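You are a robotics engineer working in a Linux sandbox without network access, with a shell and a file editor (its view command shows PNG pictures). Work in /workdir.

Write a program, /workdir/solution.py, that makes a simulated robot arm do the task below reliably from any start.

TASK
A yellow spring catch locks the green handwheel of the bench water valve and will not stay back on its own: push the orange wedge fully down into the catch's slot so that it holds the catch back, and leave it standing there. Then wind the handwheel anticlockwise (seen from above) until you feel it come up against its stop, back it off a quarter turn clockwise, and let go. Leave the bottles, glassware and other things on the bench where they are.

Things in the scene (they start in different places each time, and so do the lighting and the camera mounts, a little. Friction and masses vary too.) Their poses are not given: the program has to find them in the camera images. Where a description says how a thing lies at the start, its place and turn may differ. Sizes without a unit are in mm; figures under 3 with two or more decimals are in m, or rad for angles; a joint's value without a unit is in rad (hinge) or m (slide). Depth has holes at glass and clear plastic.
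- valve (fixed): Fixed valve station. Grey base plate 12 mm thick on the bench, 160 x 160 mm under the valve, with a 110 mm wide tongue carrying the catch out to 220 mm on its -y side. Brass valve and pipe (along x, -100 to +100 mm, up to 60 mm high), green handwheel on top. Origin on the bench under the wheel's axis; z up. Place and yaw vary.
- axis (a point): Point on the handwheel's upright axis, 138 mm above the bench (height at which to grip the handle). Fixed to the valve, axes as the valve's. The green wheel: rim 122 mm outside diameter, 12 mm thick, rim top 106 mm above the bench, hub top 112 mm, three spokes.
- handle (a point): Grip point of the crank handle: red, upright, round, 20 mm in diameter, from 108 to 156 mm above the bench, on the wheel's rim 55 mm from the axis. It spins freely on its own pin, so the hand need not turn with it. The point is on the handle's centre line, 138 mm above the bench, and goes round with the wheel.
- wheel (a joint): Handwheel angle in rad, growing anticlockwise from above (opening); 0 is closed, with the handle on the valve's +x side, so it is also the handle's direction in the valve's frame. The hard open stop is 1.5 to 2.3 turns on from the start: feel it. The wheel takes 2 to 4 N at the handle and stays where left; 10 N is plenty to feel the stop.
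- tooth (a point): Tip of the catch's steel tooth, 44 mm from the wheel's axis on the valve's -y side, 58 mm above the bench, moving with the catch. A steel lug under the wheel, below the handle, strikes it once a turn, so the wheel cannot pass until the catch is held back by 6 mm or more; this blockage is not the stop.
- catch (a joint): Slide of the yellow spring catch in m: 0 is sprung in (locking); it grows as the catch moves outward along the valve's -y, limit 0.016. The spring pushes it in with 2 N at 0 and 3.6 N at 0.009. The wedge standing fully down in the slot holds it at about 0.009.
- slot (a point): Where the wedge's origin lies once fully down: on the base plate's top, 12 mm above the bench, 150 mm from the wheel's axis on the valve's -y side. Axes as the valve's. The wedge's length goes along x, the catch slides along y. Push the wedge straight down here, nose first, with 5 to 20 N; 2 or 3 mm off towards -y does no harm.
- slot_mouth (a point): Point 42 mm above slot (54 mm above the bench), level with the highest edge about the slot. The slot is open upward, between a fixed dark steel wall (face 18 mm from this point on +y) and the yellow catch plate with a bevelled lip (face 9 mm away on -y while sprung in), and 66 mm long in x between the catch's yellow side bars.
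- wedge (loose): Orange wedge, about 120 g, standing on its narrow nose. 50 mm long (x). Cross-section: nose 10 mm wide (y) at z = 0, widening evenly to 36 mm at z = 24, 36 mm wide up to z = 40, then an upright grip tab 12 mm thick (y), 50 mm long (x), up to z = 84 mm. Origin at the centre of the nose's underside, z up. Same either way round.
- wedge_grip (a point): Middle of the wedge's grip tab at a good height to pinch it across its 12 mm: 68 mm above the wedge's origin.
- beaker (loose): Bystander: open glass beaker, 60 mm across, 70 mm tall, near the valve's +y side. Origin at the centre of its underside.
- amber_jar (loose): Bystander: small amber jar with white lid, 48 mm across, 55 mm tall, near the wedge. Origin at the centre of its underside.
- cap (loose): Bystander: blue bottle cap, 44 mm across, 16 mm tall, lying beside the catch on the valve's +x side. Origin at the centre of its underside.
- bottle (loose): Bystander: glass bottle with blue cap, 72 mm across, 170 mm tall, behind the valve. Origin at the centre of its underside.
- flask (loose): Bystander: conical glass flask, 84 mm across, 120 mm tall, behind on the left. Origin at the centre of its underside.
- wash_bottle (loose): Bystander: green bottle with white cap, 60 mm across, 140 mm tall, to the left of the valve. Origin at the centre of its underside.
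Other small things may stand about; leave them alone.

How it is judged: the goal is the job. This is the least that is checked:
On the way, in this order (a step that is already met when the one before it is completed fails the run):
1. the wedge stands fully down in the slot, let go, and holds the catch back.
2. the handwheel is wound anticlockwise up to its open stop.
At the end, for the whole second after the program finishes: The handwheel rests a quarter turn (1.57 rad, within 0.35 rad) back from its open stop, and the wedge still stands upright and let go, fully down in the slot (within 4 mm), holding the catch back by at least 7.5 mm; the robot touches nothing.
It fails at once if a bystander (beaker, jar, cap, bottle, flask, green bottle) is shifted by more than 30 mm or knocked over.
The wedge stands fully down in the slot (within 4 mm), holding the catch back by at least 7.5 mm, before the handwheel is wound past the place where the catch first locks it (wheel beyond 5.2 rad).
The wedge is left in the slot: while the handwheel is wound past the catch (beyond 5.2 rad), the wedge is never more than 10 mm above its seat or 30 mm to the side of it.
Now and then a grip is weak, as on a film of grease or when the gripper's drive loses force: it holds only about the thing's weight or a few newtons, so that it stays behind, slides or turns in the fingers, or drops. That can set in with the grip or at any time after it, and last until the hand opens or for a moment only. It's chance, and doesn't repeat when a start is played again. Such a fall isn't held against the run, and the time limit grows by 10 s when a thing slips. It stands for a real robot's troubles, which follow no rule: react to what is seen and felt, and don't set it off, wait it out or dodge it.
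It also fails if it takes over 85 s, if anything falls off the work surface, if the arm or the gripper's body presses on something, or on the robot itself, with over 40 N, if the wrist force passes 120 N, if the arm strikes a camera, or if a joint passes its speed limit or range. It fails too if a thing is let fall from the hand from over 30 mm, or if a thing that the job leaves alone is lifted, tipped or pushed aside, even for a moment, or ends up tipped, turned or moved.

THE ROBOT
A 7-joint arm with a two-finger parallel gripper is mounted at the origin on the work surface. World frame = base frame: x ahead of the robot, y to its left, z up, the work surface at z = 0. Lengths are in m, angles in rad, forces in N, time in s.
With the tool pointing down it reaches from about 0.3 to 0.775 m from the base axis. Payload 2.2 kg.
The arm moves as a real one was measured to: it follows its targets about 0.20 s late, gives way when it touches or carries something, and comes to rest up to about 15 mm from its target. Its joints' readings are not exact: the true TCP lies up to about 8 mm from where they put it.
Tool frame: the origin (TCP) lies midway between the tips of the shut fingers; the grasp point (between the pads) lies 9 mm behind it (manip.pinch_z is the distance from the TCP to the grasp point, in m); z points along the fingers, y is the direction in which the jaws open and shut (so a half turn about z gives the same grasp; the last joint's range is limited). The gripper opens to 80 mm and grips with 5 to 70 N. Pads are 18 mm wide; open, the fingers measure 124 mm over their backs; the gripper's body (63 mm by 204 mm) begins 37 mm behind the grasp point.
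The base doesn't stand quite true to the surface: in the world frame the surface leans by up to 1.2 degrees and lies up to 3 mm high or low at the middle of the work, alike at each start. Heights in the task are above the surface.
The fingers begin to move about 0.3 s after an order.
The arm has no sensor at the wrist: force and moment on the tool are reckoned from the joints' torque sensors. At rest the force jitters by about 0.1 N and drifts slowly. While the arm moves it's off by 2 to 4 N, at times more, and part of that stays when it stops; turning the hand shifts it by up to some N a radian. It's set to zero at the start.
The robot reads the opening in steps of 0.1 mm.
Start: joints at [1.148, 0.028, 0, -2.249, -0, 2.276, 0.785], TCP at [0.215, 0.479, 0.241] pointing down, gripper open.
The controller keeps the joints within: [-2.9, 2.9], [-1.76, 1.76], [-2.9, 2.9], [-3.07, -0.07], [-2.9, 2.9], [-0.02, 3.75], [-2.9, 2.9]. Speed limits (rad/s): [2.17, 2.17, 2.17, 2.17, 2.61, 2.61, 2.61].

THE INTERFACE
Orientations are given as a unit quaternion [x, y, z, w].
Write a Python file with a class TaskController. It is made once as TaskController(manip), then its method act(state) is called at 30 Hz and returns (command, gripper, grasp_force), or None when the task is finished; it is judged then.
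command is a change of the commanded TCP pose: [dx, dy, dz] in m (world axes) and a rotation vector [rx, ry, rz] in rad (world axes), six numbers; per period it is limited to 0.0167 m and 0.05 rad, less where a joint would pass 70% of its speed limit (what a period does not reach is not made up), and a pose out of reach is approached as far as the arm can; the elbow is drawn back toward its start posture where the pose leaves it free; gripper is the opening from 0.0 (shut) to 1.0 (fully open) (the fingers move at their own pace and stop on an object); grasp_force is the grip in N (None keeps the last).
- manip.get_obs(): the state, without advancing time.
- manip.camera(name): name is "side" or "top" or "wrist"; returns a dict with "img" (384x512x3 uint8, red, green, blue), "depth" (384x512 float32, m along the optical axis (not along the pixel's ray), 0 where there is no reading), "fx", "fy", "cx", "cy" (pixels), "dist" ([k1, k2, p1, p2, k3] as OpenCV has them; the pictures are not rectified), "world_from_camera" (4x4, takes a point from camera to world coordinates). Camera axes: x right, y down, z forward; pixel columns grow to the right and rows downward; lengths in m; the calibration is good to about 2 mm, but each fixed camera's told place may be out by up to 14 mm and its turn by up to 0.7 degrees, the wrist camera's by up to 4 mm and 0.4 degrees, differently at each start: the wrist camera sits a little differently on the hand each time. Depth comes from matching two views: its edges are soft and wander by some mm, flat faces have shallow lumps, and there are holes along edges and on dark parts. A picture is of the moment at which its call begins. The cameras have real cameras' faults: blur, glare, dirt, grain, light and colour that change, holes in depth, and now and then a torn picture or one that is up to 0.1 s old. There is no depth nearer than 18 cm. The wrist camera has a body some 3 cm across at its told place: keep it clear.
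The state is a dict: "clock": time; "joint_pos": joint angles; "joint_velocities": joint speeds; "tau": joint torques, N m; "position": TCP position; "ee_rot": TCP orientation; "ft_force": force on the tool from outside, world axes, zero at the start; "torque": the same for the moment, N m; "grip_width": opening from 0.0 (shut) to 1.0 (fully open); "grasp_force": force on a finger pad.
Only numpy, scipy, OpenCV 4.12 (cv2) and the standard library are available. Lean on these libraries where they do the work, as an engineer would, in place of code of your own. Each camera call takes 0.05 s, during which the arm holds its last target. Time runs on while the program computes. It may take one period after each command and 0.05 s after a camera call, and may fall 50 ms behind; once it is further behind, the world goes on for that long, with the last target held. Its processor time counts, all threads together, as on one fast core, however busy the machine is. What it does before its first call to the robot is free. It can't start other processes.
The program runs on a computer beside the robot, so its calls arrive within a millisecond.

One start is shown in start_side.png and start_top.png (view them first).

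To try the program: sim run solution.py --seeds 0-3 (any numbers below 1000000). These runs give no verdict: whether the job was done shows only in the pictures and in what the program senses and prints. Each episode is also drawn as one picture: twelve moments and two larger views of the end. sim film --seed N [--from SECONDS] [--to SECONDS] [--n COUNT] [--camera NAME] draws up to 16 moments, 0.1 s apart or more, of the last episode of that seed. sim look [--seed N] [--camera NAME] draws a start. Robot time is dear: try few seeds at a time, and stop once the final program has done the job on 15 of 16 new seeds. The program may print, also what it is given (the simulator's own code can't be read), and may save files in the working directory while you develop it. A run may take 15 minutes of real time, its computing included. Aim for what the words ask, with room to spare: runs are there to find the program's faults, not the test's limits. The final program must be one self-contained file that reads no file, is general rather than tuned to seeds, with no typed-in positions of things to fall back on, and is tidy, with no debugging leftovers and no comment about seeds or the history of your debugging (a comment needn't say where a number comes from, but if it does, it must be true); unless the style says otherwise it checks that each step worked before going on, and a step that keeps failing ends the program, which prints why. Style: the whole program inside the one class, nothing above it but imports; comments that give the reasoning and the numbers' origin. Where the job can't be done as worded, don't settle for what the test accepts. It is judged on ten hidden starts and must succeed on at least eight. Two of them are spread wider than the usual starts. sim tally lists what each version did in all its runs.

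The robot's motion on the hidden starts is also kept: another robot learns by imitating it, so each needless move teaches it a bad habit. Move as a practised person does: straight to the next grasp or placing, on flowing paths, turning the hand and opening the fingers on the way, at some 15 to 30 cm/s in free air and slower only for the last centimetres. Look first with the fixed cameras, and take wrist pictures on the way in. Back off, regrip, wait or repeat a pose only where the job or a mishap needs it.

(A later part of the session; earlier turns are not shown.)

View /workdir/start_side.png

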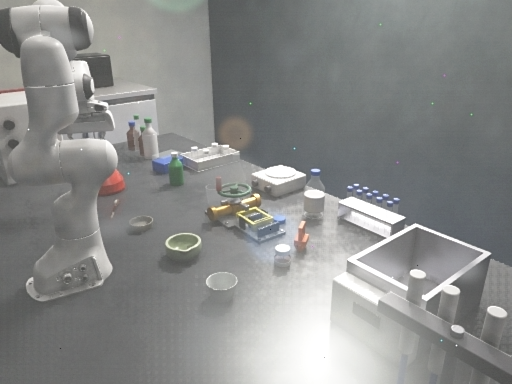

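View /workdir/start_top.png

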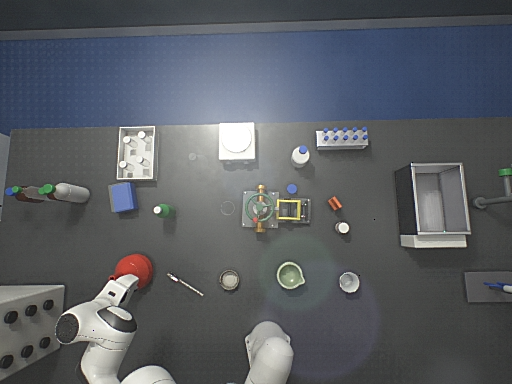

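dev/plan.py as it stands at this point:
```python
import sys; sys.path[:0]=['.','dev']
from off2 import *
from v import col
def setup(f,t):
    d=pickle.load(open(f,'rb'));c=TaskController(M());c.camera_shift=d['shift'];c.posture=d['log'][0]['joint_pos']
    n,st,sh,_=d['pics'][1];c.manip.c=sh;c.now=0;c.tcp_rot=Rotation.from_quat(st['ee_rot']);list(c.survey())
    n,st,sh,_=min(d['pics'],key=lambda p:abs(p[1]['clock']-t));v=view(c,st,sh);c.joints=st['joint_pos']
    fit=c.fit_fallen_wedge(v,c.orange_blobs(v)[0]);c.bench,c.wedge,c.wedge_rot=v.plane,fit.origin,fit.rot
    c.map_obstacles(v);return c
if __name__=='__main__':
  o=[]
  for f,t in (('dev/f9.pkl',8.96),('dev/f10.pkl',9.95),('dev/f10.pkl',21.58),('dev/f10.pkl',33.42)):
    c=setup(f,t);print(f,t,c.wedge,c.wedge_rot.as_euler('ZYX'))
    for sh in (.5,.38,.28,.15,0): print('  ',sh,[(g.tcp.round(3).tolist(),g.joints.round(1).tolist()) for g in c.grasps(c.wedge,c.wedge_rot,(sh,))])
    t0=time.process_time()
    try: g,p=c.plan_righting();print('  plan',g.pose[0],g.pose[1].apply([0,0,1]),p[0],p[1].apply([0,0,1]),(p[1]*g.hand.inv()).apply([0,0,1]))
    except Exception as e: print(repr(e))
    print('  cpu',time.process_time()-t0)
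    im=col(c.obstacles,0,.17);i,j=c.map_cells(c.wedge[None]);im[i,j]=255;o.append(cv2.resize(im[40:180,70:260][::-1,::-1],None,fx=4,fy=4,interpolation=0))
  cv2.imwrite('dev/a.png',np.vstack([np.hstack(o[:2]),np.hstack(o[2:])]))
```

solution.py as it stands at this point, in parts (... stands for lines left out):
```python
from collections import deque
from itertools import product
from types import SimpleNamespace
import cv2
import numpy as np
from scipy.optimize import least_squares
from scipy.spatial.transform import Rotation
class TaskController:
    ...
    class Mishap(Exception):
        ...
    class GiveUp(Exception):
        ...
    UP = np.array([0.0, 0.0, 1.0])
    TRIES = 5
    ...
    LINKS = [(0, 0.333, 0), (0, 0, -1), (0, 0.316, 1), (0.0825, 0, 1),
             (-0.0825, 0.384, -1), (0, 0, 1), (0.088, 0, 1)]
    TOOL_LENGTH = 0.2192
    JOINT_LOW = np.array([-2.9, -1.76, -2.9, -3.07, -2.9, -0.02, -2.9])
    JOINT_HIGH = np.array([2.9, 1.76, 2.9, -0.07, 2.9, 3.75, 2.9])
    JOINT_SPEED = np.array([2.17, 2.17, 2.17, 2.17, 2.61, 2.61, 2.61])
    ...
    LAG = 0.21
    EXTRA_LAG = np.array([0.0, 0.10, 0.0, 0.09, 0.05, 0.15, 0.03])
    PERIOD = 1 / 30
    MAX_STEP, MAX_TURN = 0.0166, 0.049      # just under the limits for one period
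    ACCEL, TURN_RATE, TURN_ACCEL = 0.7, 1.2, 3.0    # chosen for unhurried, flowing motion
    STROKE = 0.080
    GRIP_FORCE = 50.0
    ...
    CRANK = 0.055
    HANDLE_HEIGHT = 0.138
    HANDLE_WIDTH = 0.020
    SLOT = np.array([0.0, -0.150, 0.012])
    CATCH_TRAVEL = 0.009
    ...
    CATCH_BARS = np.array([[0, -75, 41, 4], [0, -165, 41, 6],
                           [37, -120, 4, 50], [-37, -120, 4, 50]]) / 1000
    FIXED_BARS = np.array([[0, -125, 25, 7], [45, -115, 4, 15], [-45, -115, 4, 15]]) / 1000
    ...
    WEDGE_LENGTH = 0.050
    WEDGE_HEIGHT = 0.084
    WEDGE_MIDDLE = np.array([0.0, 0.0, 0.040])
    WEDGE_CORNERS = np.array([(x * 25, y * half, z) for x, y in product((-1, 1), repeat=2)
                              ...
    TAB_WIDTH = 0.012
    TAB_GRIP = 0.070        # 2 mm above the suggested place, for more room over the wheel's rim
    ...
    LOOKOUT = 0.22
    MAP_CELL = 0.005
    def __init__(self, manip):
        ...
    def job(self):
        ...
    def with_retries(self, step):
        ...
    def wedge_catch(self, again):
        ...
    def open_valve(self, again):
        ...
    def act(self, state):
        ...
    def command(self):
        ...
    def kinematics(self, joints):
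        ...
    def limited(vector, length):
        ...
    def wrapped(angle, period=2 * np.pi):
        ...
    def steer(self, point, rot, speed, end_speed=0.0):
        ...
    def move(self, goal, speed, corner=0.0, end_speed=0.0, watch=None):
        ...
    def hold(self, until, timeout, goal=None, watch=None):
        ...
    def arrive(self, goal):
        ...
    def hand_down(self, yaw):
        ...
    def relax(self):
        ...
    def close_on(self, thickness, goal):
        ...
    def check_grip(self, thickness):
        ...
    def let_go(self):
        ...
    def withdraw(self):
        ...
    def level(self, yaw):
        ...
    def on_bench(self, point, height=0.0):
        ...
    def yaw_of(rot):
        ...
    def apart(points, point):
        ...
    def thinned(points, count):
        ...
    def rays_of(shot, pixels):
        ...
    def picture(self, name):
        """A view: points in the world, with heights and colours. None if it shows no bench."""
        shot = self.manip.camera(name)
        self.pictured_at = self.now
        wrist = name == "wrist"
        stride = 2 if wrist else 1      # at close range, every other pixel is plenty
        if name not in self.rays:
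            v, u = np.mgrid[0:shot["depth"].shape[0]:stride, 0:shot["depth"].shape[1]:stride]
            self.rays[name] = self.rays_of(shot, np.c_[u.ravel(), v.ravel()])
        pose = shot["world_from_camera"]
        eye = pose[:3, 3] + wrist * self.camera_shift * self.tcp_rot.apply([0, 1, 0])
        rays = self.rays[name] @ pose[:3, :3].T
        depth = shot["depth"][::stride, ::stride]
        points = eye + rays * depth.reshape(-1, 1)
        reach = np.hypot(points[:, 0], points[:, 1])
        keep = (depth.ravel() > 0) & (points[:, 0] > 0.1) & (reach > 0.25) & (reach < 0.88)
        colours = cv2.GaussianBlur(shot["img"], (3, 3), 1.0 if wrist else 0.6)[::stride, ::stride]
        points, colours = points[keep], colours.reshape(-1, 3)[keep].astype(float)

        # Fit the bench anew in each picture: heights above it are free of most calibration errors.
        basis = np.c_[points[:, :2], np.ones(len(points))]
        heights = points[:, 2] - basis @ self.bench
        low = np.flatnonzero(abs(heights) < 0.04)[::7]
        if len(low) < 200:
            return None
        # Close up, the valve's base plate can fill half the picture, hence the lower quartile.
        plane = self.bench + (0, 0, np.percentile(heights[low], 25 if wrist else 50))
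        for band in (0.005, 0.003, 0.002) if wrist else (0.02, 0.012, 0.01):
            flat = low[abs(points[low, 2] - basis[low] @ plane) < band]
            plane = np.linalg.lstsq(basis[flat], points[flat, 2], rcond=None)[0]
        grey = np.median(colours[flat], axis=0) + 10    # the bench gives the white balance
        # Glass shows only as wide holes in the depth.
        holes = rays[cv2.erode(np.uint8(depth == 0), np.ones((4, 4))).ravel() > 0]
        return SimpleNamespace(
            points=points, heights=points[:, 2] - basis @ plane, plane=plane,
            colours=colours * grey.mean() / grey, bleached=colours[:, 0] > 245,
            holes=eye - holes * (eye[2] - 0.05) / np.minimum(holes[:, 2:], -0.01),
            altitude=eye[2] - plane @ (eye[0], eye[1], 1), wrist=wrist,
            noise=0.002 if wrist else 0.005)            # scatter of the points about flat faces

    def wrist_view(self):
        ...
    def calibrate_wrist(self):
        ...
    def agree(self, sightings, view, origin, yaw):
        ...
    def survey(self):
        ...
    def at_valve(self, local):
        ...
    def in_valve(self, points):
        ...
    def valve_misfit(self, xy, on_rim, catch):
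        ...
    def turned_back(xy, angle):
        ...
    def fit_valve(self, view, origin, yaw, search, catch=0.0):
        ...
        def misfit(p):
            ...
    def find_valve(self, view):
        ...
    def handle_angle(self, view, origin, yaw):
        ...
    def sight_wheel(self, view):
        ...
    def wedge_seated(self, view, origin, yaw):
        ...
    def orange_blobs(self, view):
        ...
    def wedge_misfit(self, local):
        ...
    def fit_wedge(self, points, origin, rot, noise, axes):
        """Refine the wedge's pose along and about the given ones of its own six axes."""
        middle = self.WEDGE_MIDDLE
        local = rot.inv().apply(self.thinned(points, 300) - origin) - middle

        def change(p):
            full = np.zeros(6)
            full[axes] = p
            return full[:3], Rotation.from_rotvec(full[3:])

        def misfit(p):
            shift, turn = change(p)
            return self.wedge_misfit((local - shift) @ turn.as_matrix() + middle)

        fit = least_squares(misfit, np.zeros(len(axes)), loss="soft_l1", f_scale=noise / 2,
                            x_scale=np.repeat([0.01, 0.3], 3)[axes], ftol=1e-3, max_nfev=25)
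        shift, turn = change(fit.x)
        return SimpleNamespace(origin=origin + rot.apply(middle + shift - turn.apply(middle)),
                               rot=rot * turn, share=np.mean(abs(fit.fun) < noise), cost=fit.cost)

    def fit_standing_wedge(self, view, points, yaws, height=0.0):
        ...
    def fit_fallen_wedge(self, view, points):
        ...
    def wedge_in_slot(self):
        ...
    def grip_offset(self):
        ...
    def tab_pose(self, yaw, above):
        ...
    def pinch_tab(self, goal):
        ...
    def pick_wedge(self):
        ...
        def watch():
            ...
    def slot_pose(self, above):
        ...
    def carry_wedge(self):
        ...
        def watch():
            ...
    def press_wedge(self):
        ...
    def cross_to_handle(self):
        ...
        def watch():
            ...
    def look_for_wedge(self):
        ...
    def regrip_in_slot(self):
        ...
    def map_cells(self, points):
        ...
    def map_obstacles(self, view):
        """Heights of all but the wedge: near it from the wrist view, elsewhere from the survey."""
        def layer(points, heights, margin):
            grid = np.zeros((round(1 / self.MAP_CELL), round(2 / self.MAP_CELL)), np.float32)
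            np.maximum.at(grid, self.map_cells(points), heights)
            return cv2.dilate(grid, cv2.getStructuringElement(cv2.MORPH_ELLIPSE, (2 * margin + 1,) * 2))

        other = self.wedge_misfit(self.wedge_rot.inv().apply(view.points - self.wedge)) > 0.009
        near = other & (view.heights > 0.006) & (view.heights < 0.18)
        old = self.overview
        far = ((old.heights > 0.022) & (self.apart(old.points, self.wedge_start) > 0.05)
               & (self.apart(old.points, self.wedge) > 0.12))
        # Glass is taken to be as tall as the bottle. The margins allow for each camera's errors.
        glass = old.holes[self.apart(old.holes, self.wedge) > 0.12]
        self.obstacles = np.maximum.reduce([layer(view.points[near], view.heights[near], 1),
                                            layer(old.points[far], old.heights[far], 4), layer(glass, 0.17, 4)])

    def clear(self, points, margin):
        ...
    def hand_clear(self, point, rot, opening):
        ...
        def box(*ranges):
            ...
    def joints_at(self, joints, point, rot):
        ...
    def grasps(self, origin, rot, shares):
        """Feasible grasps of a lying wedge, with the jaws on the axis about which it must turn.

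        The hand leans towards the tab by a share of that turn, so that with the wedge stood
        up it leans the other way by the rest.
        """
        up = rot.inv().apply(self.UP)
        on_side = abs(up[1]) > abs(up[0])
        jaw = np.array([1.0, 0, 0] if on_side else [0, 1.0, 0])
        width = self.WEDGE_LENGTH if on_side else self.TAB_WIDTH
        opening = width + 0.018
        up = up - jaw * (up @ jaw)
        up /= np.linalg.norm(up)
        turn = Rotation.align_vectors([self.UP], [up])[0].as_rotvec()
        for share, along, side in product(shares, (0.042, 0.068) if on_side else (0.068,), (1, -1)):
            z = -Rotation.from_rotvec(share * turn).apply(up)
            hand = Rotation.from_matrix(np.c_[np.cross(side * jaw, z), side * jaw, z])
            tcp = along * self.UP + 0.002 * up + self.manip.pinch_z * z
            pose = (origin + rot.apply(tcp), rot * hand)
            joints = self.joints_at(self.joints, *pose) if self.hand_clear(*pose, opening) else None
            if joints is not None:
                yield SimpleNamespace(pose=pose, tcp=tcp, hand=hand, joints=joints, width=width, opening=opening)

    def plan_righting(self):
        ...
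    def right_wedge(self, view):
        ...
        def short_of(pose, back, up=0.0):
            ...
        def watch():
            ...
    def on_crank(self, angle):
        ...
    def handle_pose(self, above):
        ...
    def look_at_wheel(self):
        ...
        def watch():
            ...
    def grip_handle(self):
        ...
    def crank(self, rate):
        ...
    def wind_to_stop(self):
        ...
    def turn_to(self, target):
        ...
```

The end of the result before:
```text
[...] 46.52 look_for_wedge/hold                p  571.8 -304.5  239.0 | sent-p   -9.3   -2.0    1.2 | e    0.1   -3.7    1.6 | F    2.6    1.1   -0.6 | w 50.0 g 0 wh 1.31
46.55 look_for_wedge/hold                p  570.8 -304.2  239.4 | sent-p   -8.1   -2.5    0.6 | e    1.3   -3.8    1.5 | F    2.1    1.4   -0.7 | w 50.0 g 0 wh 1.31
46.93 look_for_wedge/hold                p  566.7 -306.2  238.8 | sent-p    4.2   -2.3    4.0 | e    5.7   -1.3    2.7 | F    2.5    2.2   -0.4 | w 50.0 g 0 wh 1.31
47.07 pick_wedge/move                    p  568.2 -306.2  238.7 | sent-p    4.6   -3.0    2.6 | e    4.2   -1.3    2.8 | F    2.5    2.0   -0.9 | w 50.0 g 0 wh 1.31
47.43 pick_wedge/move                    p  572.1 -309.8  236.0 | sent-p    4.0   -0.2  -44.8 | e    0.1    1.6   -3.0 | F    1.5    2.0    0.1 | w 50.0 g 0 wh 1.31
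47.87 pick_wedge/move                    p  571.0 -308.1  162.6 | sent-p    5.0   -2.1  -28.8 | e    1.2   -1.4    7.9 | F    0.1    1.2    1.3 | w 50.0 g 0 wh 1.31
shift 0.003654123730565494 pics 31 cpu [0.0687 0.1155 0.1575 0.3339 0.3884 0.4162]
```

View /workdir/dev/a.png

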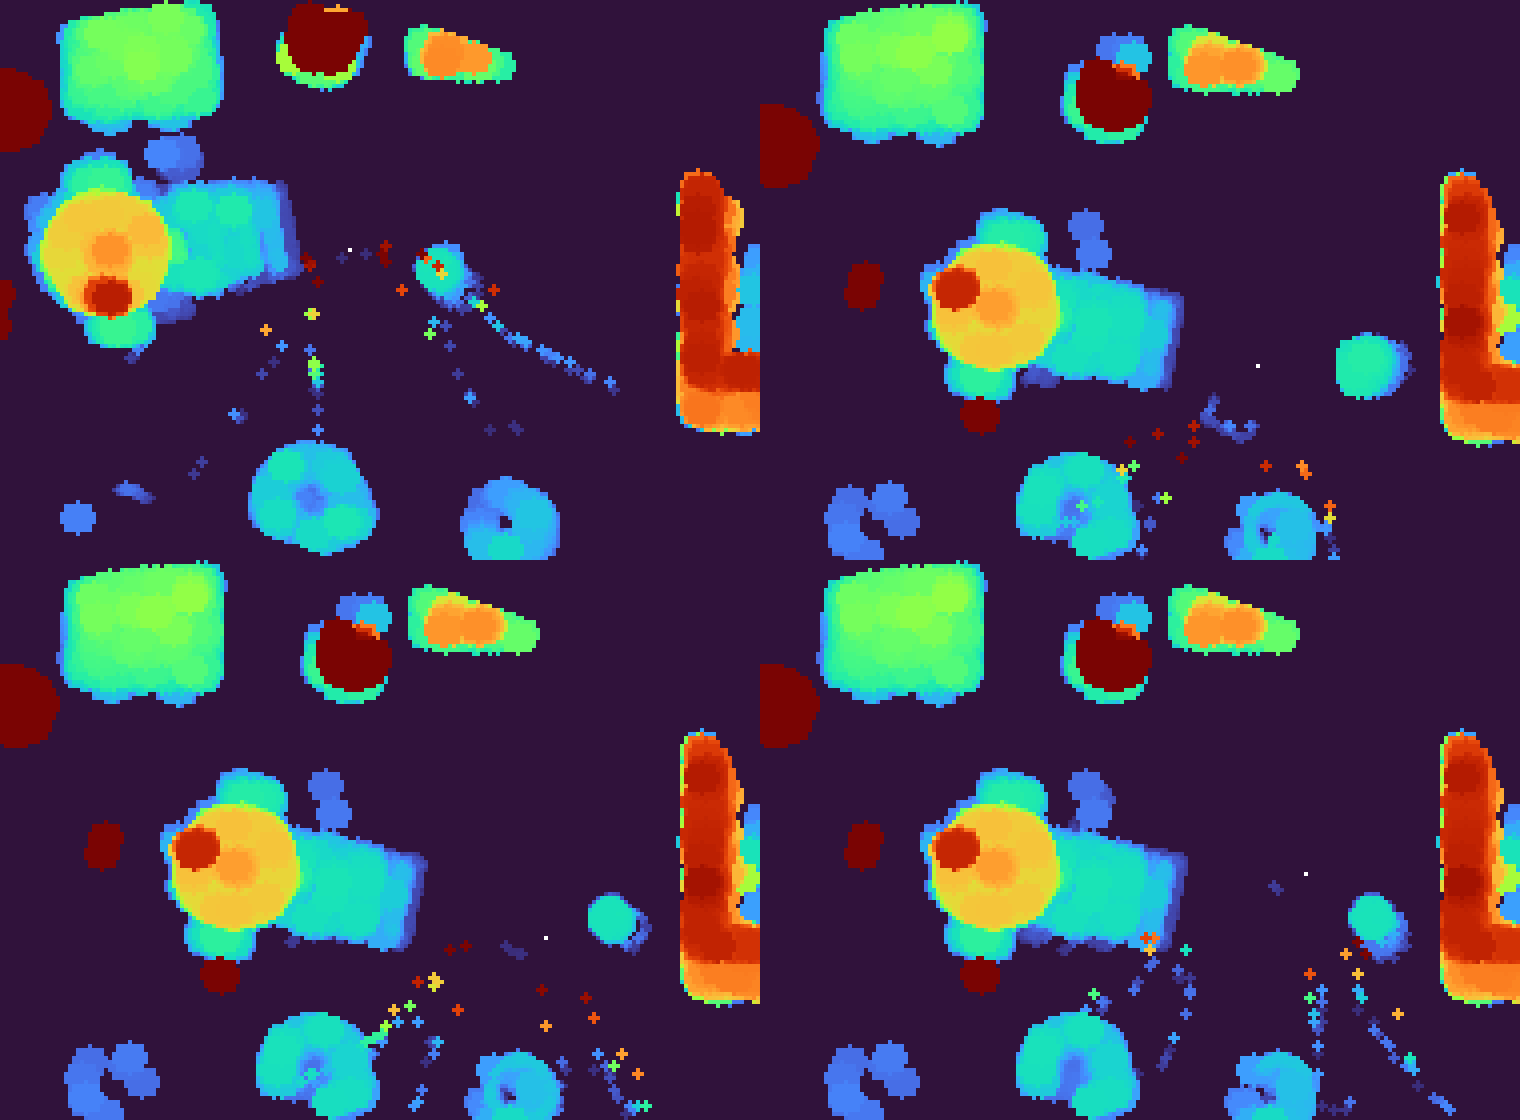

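```bash
cd /workdir; python3 - <<'E'
s=open('solution.py').read()
def rep(a,b):
    global s
    assert s.count(a)==1,a
    s=s.replace(a,b)
rep("""        return SimpleNamespace(
            points=points,""","""        # At steps in the depth, points are strewn between the near and the far surface.
        steps = cv2.morphologyEx(cv2.medianBlur(np.ascontiguousarray(depth), 3), cv2.MORPH_GRADIENT, np.ones((3, 3)))
        return SimpleNamespace(
            solid=steps.ravel()[keep] < 0.025, points=points,""")
rep("near = other & (view.heights","near = other & view.solid & (view.heights")
rep("""        for share, along, side in product(shares, (0.042, 0.068) if on_side else (0.068,), (1, -1)):""",
"""        # Places along and above its axis: the thick part, the same higher up, and the tab.
        places = ((0.042, 0.002), (0.034, 0.010), (0.068, 0.002)) if on_side else ((0.068, 0.002), (0.068, 0.015))
        for share, (along, above), side in product(shares, places, (1, -1)):""")
rep("along * self.UP + 0.002 * up","along * self.UP + above * up")
open('solution.py','w').write(s)
E
python3 dev/plan.py | cut -c1-260
```

View /workdir/dev/a.png

```text
dev/f9.pkl 8.96 [ 0.5873 -0.137   0.0233] [1.7922 0.0105 1.5507]
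   0.5 []
   0.38 []
   0.28 []
   0.15 [([0.0, 0.001, 0.032], [0.1, 0.8, -0.3, -1.7, 0.2, 2.2, 0.3])]
   0 [([0.0, -0.007, 0.042], [0.0, 0.8, -0.2, -1.8, 0.3, 2.5, 0.2]), ([0.0, 0.001, 0.034], [0.0, 0.7, -0.2, -1.9, 0.3, 2.6, 0.2]), ([0.0, -0.007, 0.068], [0.0, 0.8, -0.2, -1.7, 0.3, 2.5, 0.2])]
  plan [ 0.6282 -0.1278  0.0174] [ 0.0023 -0.0103 -0.9999] [ 0.6264 -0.1664  0.0176] [ 0.0198 -0.0239 -0.9995] [ 0.      1.     -0.0038]
  cpu 0.10549071700000034
dev/f10.pkl 9.95 [ 0.4432 -0.3205  0.0065] [-2.0574 -0.0179  1.0875]
   0.5 [([0.0, -0.003, 0.061], [0.5, 0.8, -1.0, -2.4, 2.3, 2.6, -1.1])]
   0.38 [([0.0, 0.003, 0.032], [-0.2, 0.7, -0.6, -2.3, -1.1, 3.6, -1.4])]
   0.28 [([0.0, -0.004, 0.037], [-0.7, 0.5, 0.2, -2.4, 0.8, 3.3, -0.1]), ([0.0, -0.004, 0.037], [-0.7, 0.5, -0.1, -2.4, -0.9, 3.3, -1.7]), ([0.0, 0.003, 0.032], [-0.6, 0.5, 0.2, -2.4, 0.8, 3.2, -0.1]), ([0.0, 0.003, 0.032], [-0.8, 0.5, -0.0, -2.4, -0.9, 3.2, -
   0.15 [([0.0, -0.005, 0.038], [-0.3, 0.5, -0.2, -2.4, 0.7, 3.0, 0.1]), ([0.0, -0.005, 0.038], [-0.8, 0.5, 0.1, -2.4, -0.4, 3.1, -2.2]), ([0.0, 0.002, 0.033], [-0.3, 0.5, -0.2, -2.4, 0.7, 3.0, 0.1]), ([0.0, 0.002, 0.033], [-0.8, 0.5, 0.1, -2.4, -0.4, 3.0, -2.
   0 [([0.0, -0.006, 0.039], [-0.2, 0.5, -0.4, -2.3, 0.5, 2.8, 0.3]), ([0.0, -0.006, 0.039], [-0.6, 0.5, 0.0, -2.3, -0.1, 2.8, -2.4]), ([0.0, 0.001, 0.035], [-0.1, 0.5, -0.4, -2.3, 0.5, 2.7, 0.3]), ([0.0, 0.001, 0.035], [-0.6, 0.5, 0.0, -2.3, -0.1, 2.8, -2.5])
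  plan [ 0.3942 -0.294   0.0326] [ 0.4501 -0.2555 -0.8556] [ 0.4094 -0.3021  0.063 ] [-0.4406  0.2541 -0.861 ] [-0.0087  0.0053  0.9999]
  cpu 0.015195719999999913
dev/f10.pkl 21.58 [ 0.429  -0.3838  0.0194] [2.6119 0.0031 1.5748]
   0.5 [([0.0, -0.004, 0.036], [0.5, 1.2, -1.0, -2.1, 0.3, 2.6, 2.4]), ([0.0, 0.004, 0.028], [0.5, 1.2, -1.0, -2.1, 0.3, 2.6, 2.4]), ([0.0, -0.004, 0.062], [0.6, 1.2, -1.0, -2.0, 0.3, 2.5, 2.5])]
   0.38 [([0.0, -0.005, 0.037], [0.4, 1.1, -0.9, -2.1, 0.4, 2.6, 2.3]), ([0.0, -0.005, 0.037], [0.0, 0.7, -0.6, -2.1, -0.5, 2.6, -0.3]), ([0.0, 0.003, 0.029], [0.4, 1.0, -0.9, -2.1, 0.4, 2.6, 2.3]), ([0.0, 0.003, 0.029], [0.0, 0.7, -0.6, -2.1, -0.5, 2.6, -0.3]
   0.28 [([0.0, -0.006, 0.038], [0.3, 0.9, -0.8, -2.1, 0.5, 2.7, 2.1]), ([0.0, -0.006, 0.038], [-0.1, 0.7, -0.5, -2.1, -0.3, 2.7, -0.4]), ([0.0, 0.002, 0.03], [0.3, 0.9, -0.9, -2.1, 0.5, 2.7, 2.1]), ([0.0, 0.002, 0.03], [-0.1, 0.7, -0.5, -2.1, -0.3, 2.7, -0.4]
   0.15 [([0.0, -0.007, 0.04], [0.2, 0.8, -0.7, -2.1, 0.6, 2.7, 1.9]), ([0.0, -0.007, 0.04], [-0.3, 0.6, -0.3, -2.1, -0.1, 2.7, -0.7]), ([0.0, 0.001, 0.032], [0.2, 0.8, -0.7, -2.1, 0.6, 2.6, 1.9]), ([0.0, 0.001, 0.032], [-0.3, 0.6, -0.3, -2.1, -0.1, 2.7, -0.7]
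   0 [([0.0, -0.007, 0.042], [-0.0, 0.7, -0.6, -2.1, 0.8, 2.6, 1.7]), ([0.0, -0.007, 0.042], [-0.5, 0.6, -0.2, -2.1, 0.2, 2.7, -1.1]), ([0.0, 0.001, 0.034], [-0.0, 0.7, -0.6, -2.1, 0.8, 2.6, 1.7]), ([0.0, 0.001, 0.034], [-0.5, 0.6, -0.2, -2.1, 0.2, 2.7, -1.1])
  plan [ 0.4471 -0.3529  0.015 ] [-0.3561 -0.6125 -0.7057] [ 0.4514 -0.3456  0.0371] [ 0.3597  0.6094 -0.7066] [-0.0077  0.006   1.    ]
  cpu 0.02165819899999999
dev/f10.pkl 33.42 [ 0.509  -0.3849  0.0195] [2.6057 0.0088 1.5746]
   0.5 [([0.0, -0.004, 0.036], [0.4, 1.2, -1.0, -1.8, 0.2, 2.4, 2.5]), ([0.0, 0.004, 0.028], [0.4, 1.2, -1.0, -1.8, 0.2, 2.4, 2.5]), ([0.0, -0.004, 0.062], [0.5, 1.2, -0.9, -1.7, 0.2, 2.4, 2.6])]
   0.38 [([0.0, -0.005, 0.037], [0.3, 1.1, -0.9, -1.8, 0.3, 2.5, 2.4]), ([0.0, -0.005, 0.037], [-0.1, 0.9, -0.5, -1.8, -0.4, 2.5, -0.3]), ([0.0, 0.003, 0.029], [0.3, 1.1, -0.9, -1.8, 0.3, 2.5, 2.4]), ([0.0, 0.003, 0.029], [-0.1, 0.8, -0.5, -1.8, -0.4, 2.5, -0.
   0.28 [([0.0, -0.006, 0.038], [0.3, 1.0, -0.8, -1.8, 0.4, 2.5, 2.3]), ([0.0, -0.006, 0.038], [-0.2, 0.8, -0.4, -1.8, -0.3, 2.5, -0.4]), ([0.0, 0.002, 0.03], [0.3, 1.0, -0.8, -1.8, 0.4, 2.5, 2.3]), ([0.0, 0.002, 0.03], [-0.2, 0.8, -0.4, -1.8, -0.3, 2.5, -0.4]
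   0.15 [([0.0, -0.007, 0.04], [0.1, 0.9, -0.7, -1.8, 0.5, 2.5, 2.1]), ([0.0, -0.007, 0.04], [-0.3, 0.8, -0.3, -1.9, -0.1, 2.6, -0.6]), ([0.0, 0.001, 0.032], [0.1, 0.9, -0.7, -1.8, 0.5, 2.5, 2.1]), ([0.0, 0.001, 0.032], [-0.3, 0.7, -0.3, -1.9, -0.1, 2.6, -0.7]
   0 [([0.0, -0.007, 0.042], [-0.0, 0.8, -0.6, -1.8, 0.7, 2.5, 1.9]), ([0.0, -0.007, 0.042], [-0.5, 0.7, -0.1, -1.9, 0.1, 2.6, -0.9]), ([0.0, 0.001, 0.034], [-0.1, 0.8, -0.6, -1.8, 0.7, 2.5, 1.9]), ([0.0, 0.001, 0.034], [-0.5, 0.7, -0.1, -1.9, 0.1, 2.6, -0.9])
  plan [ 0.5273 -0.3542  0.0151] [-0.3564 -0.6123 -0.7057] [ 0.5332 -0.3484  0.0372] [ 0.6205  0.3502 -0.7016] [-0.0099  0.0056  0.9999]
  cpu 0.02573701900000014
```

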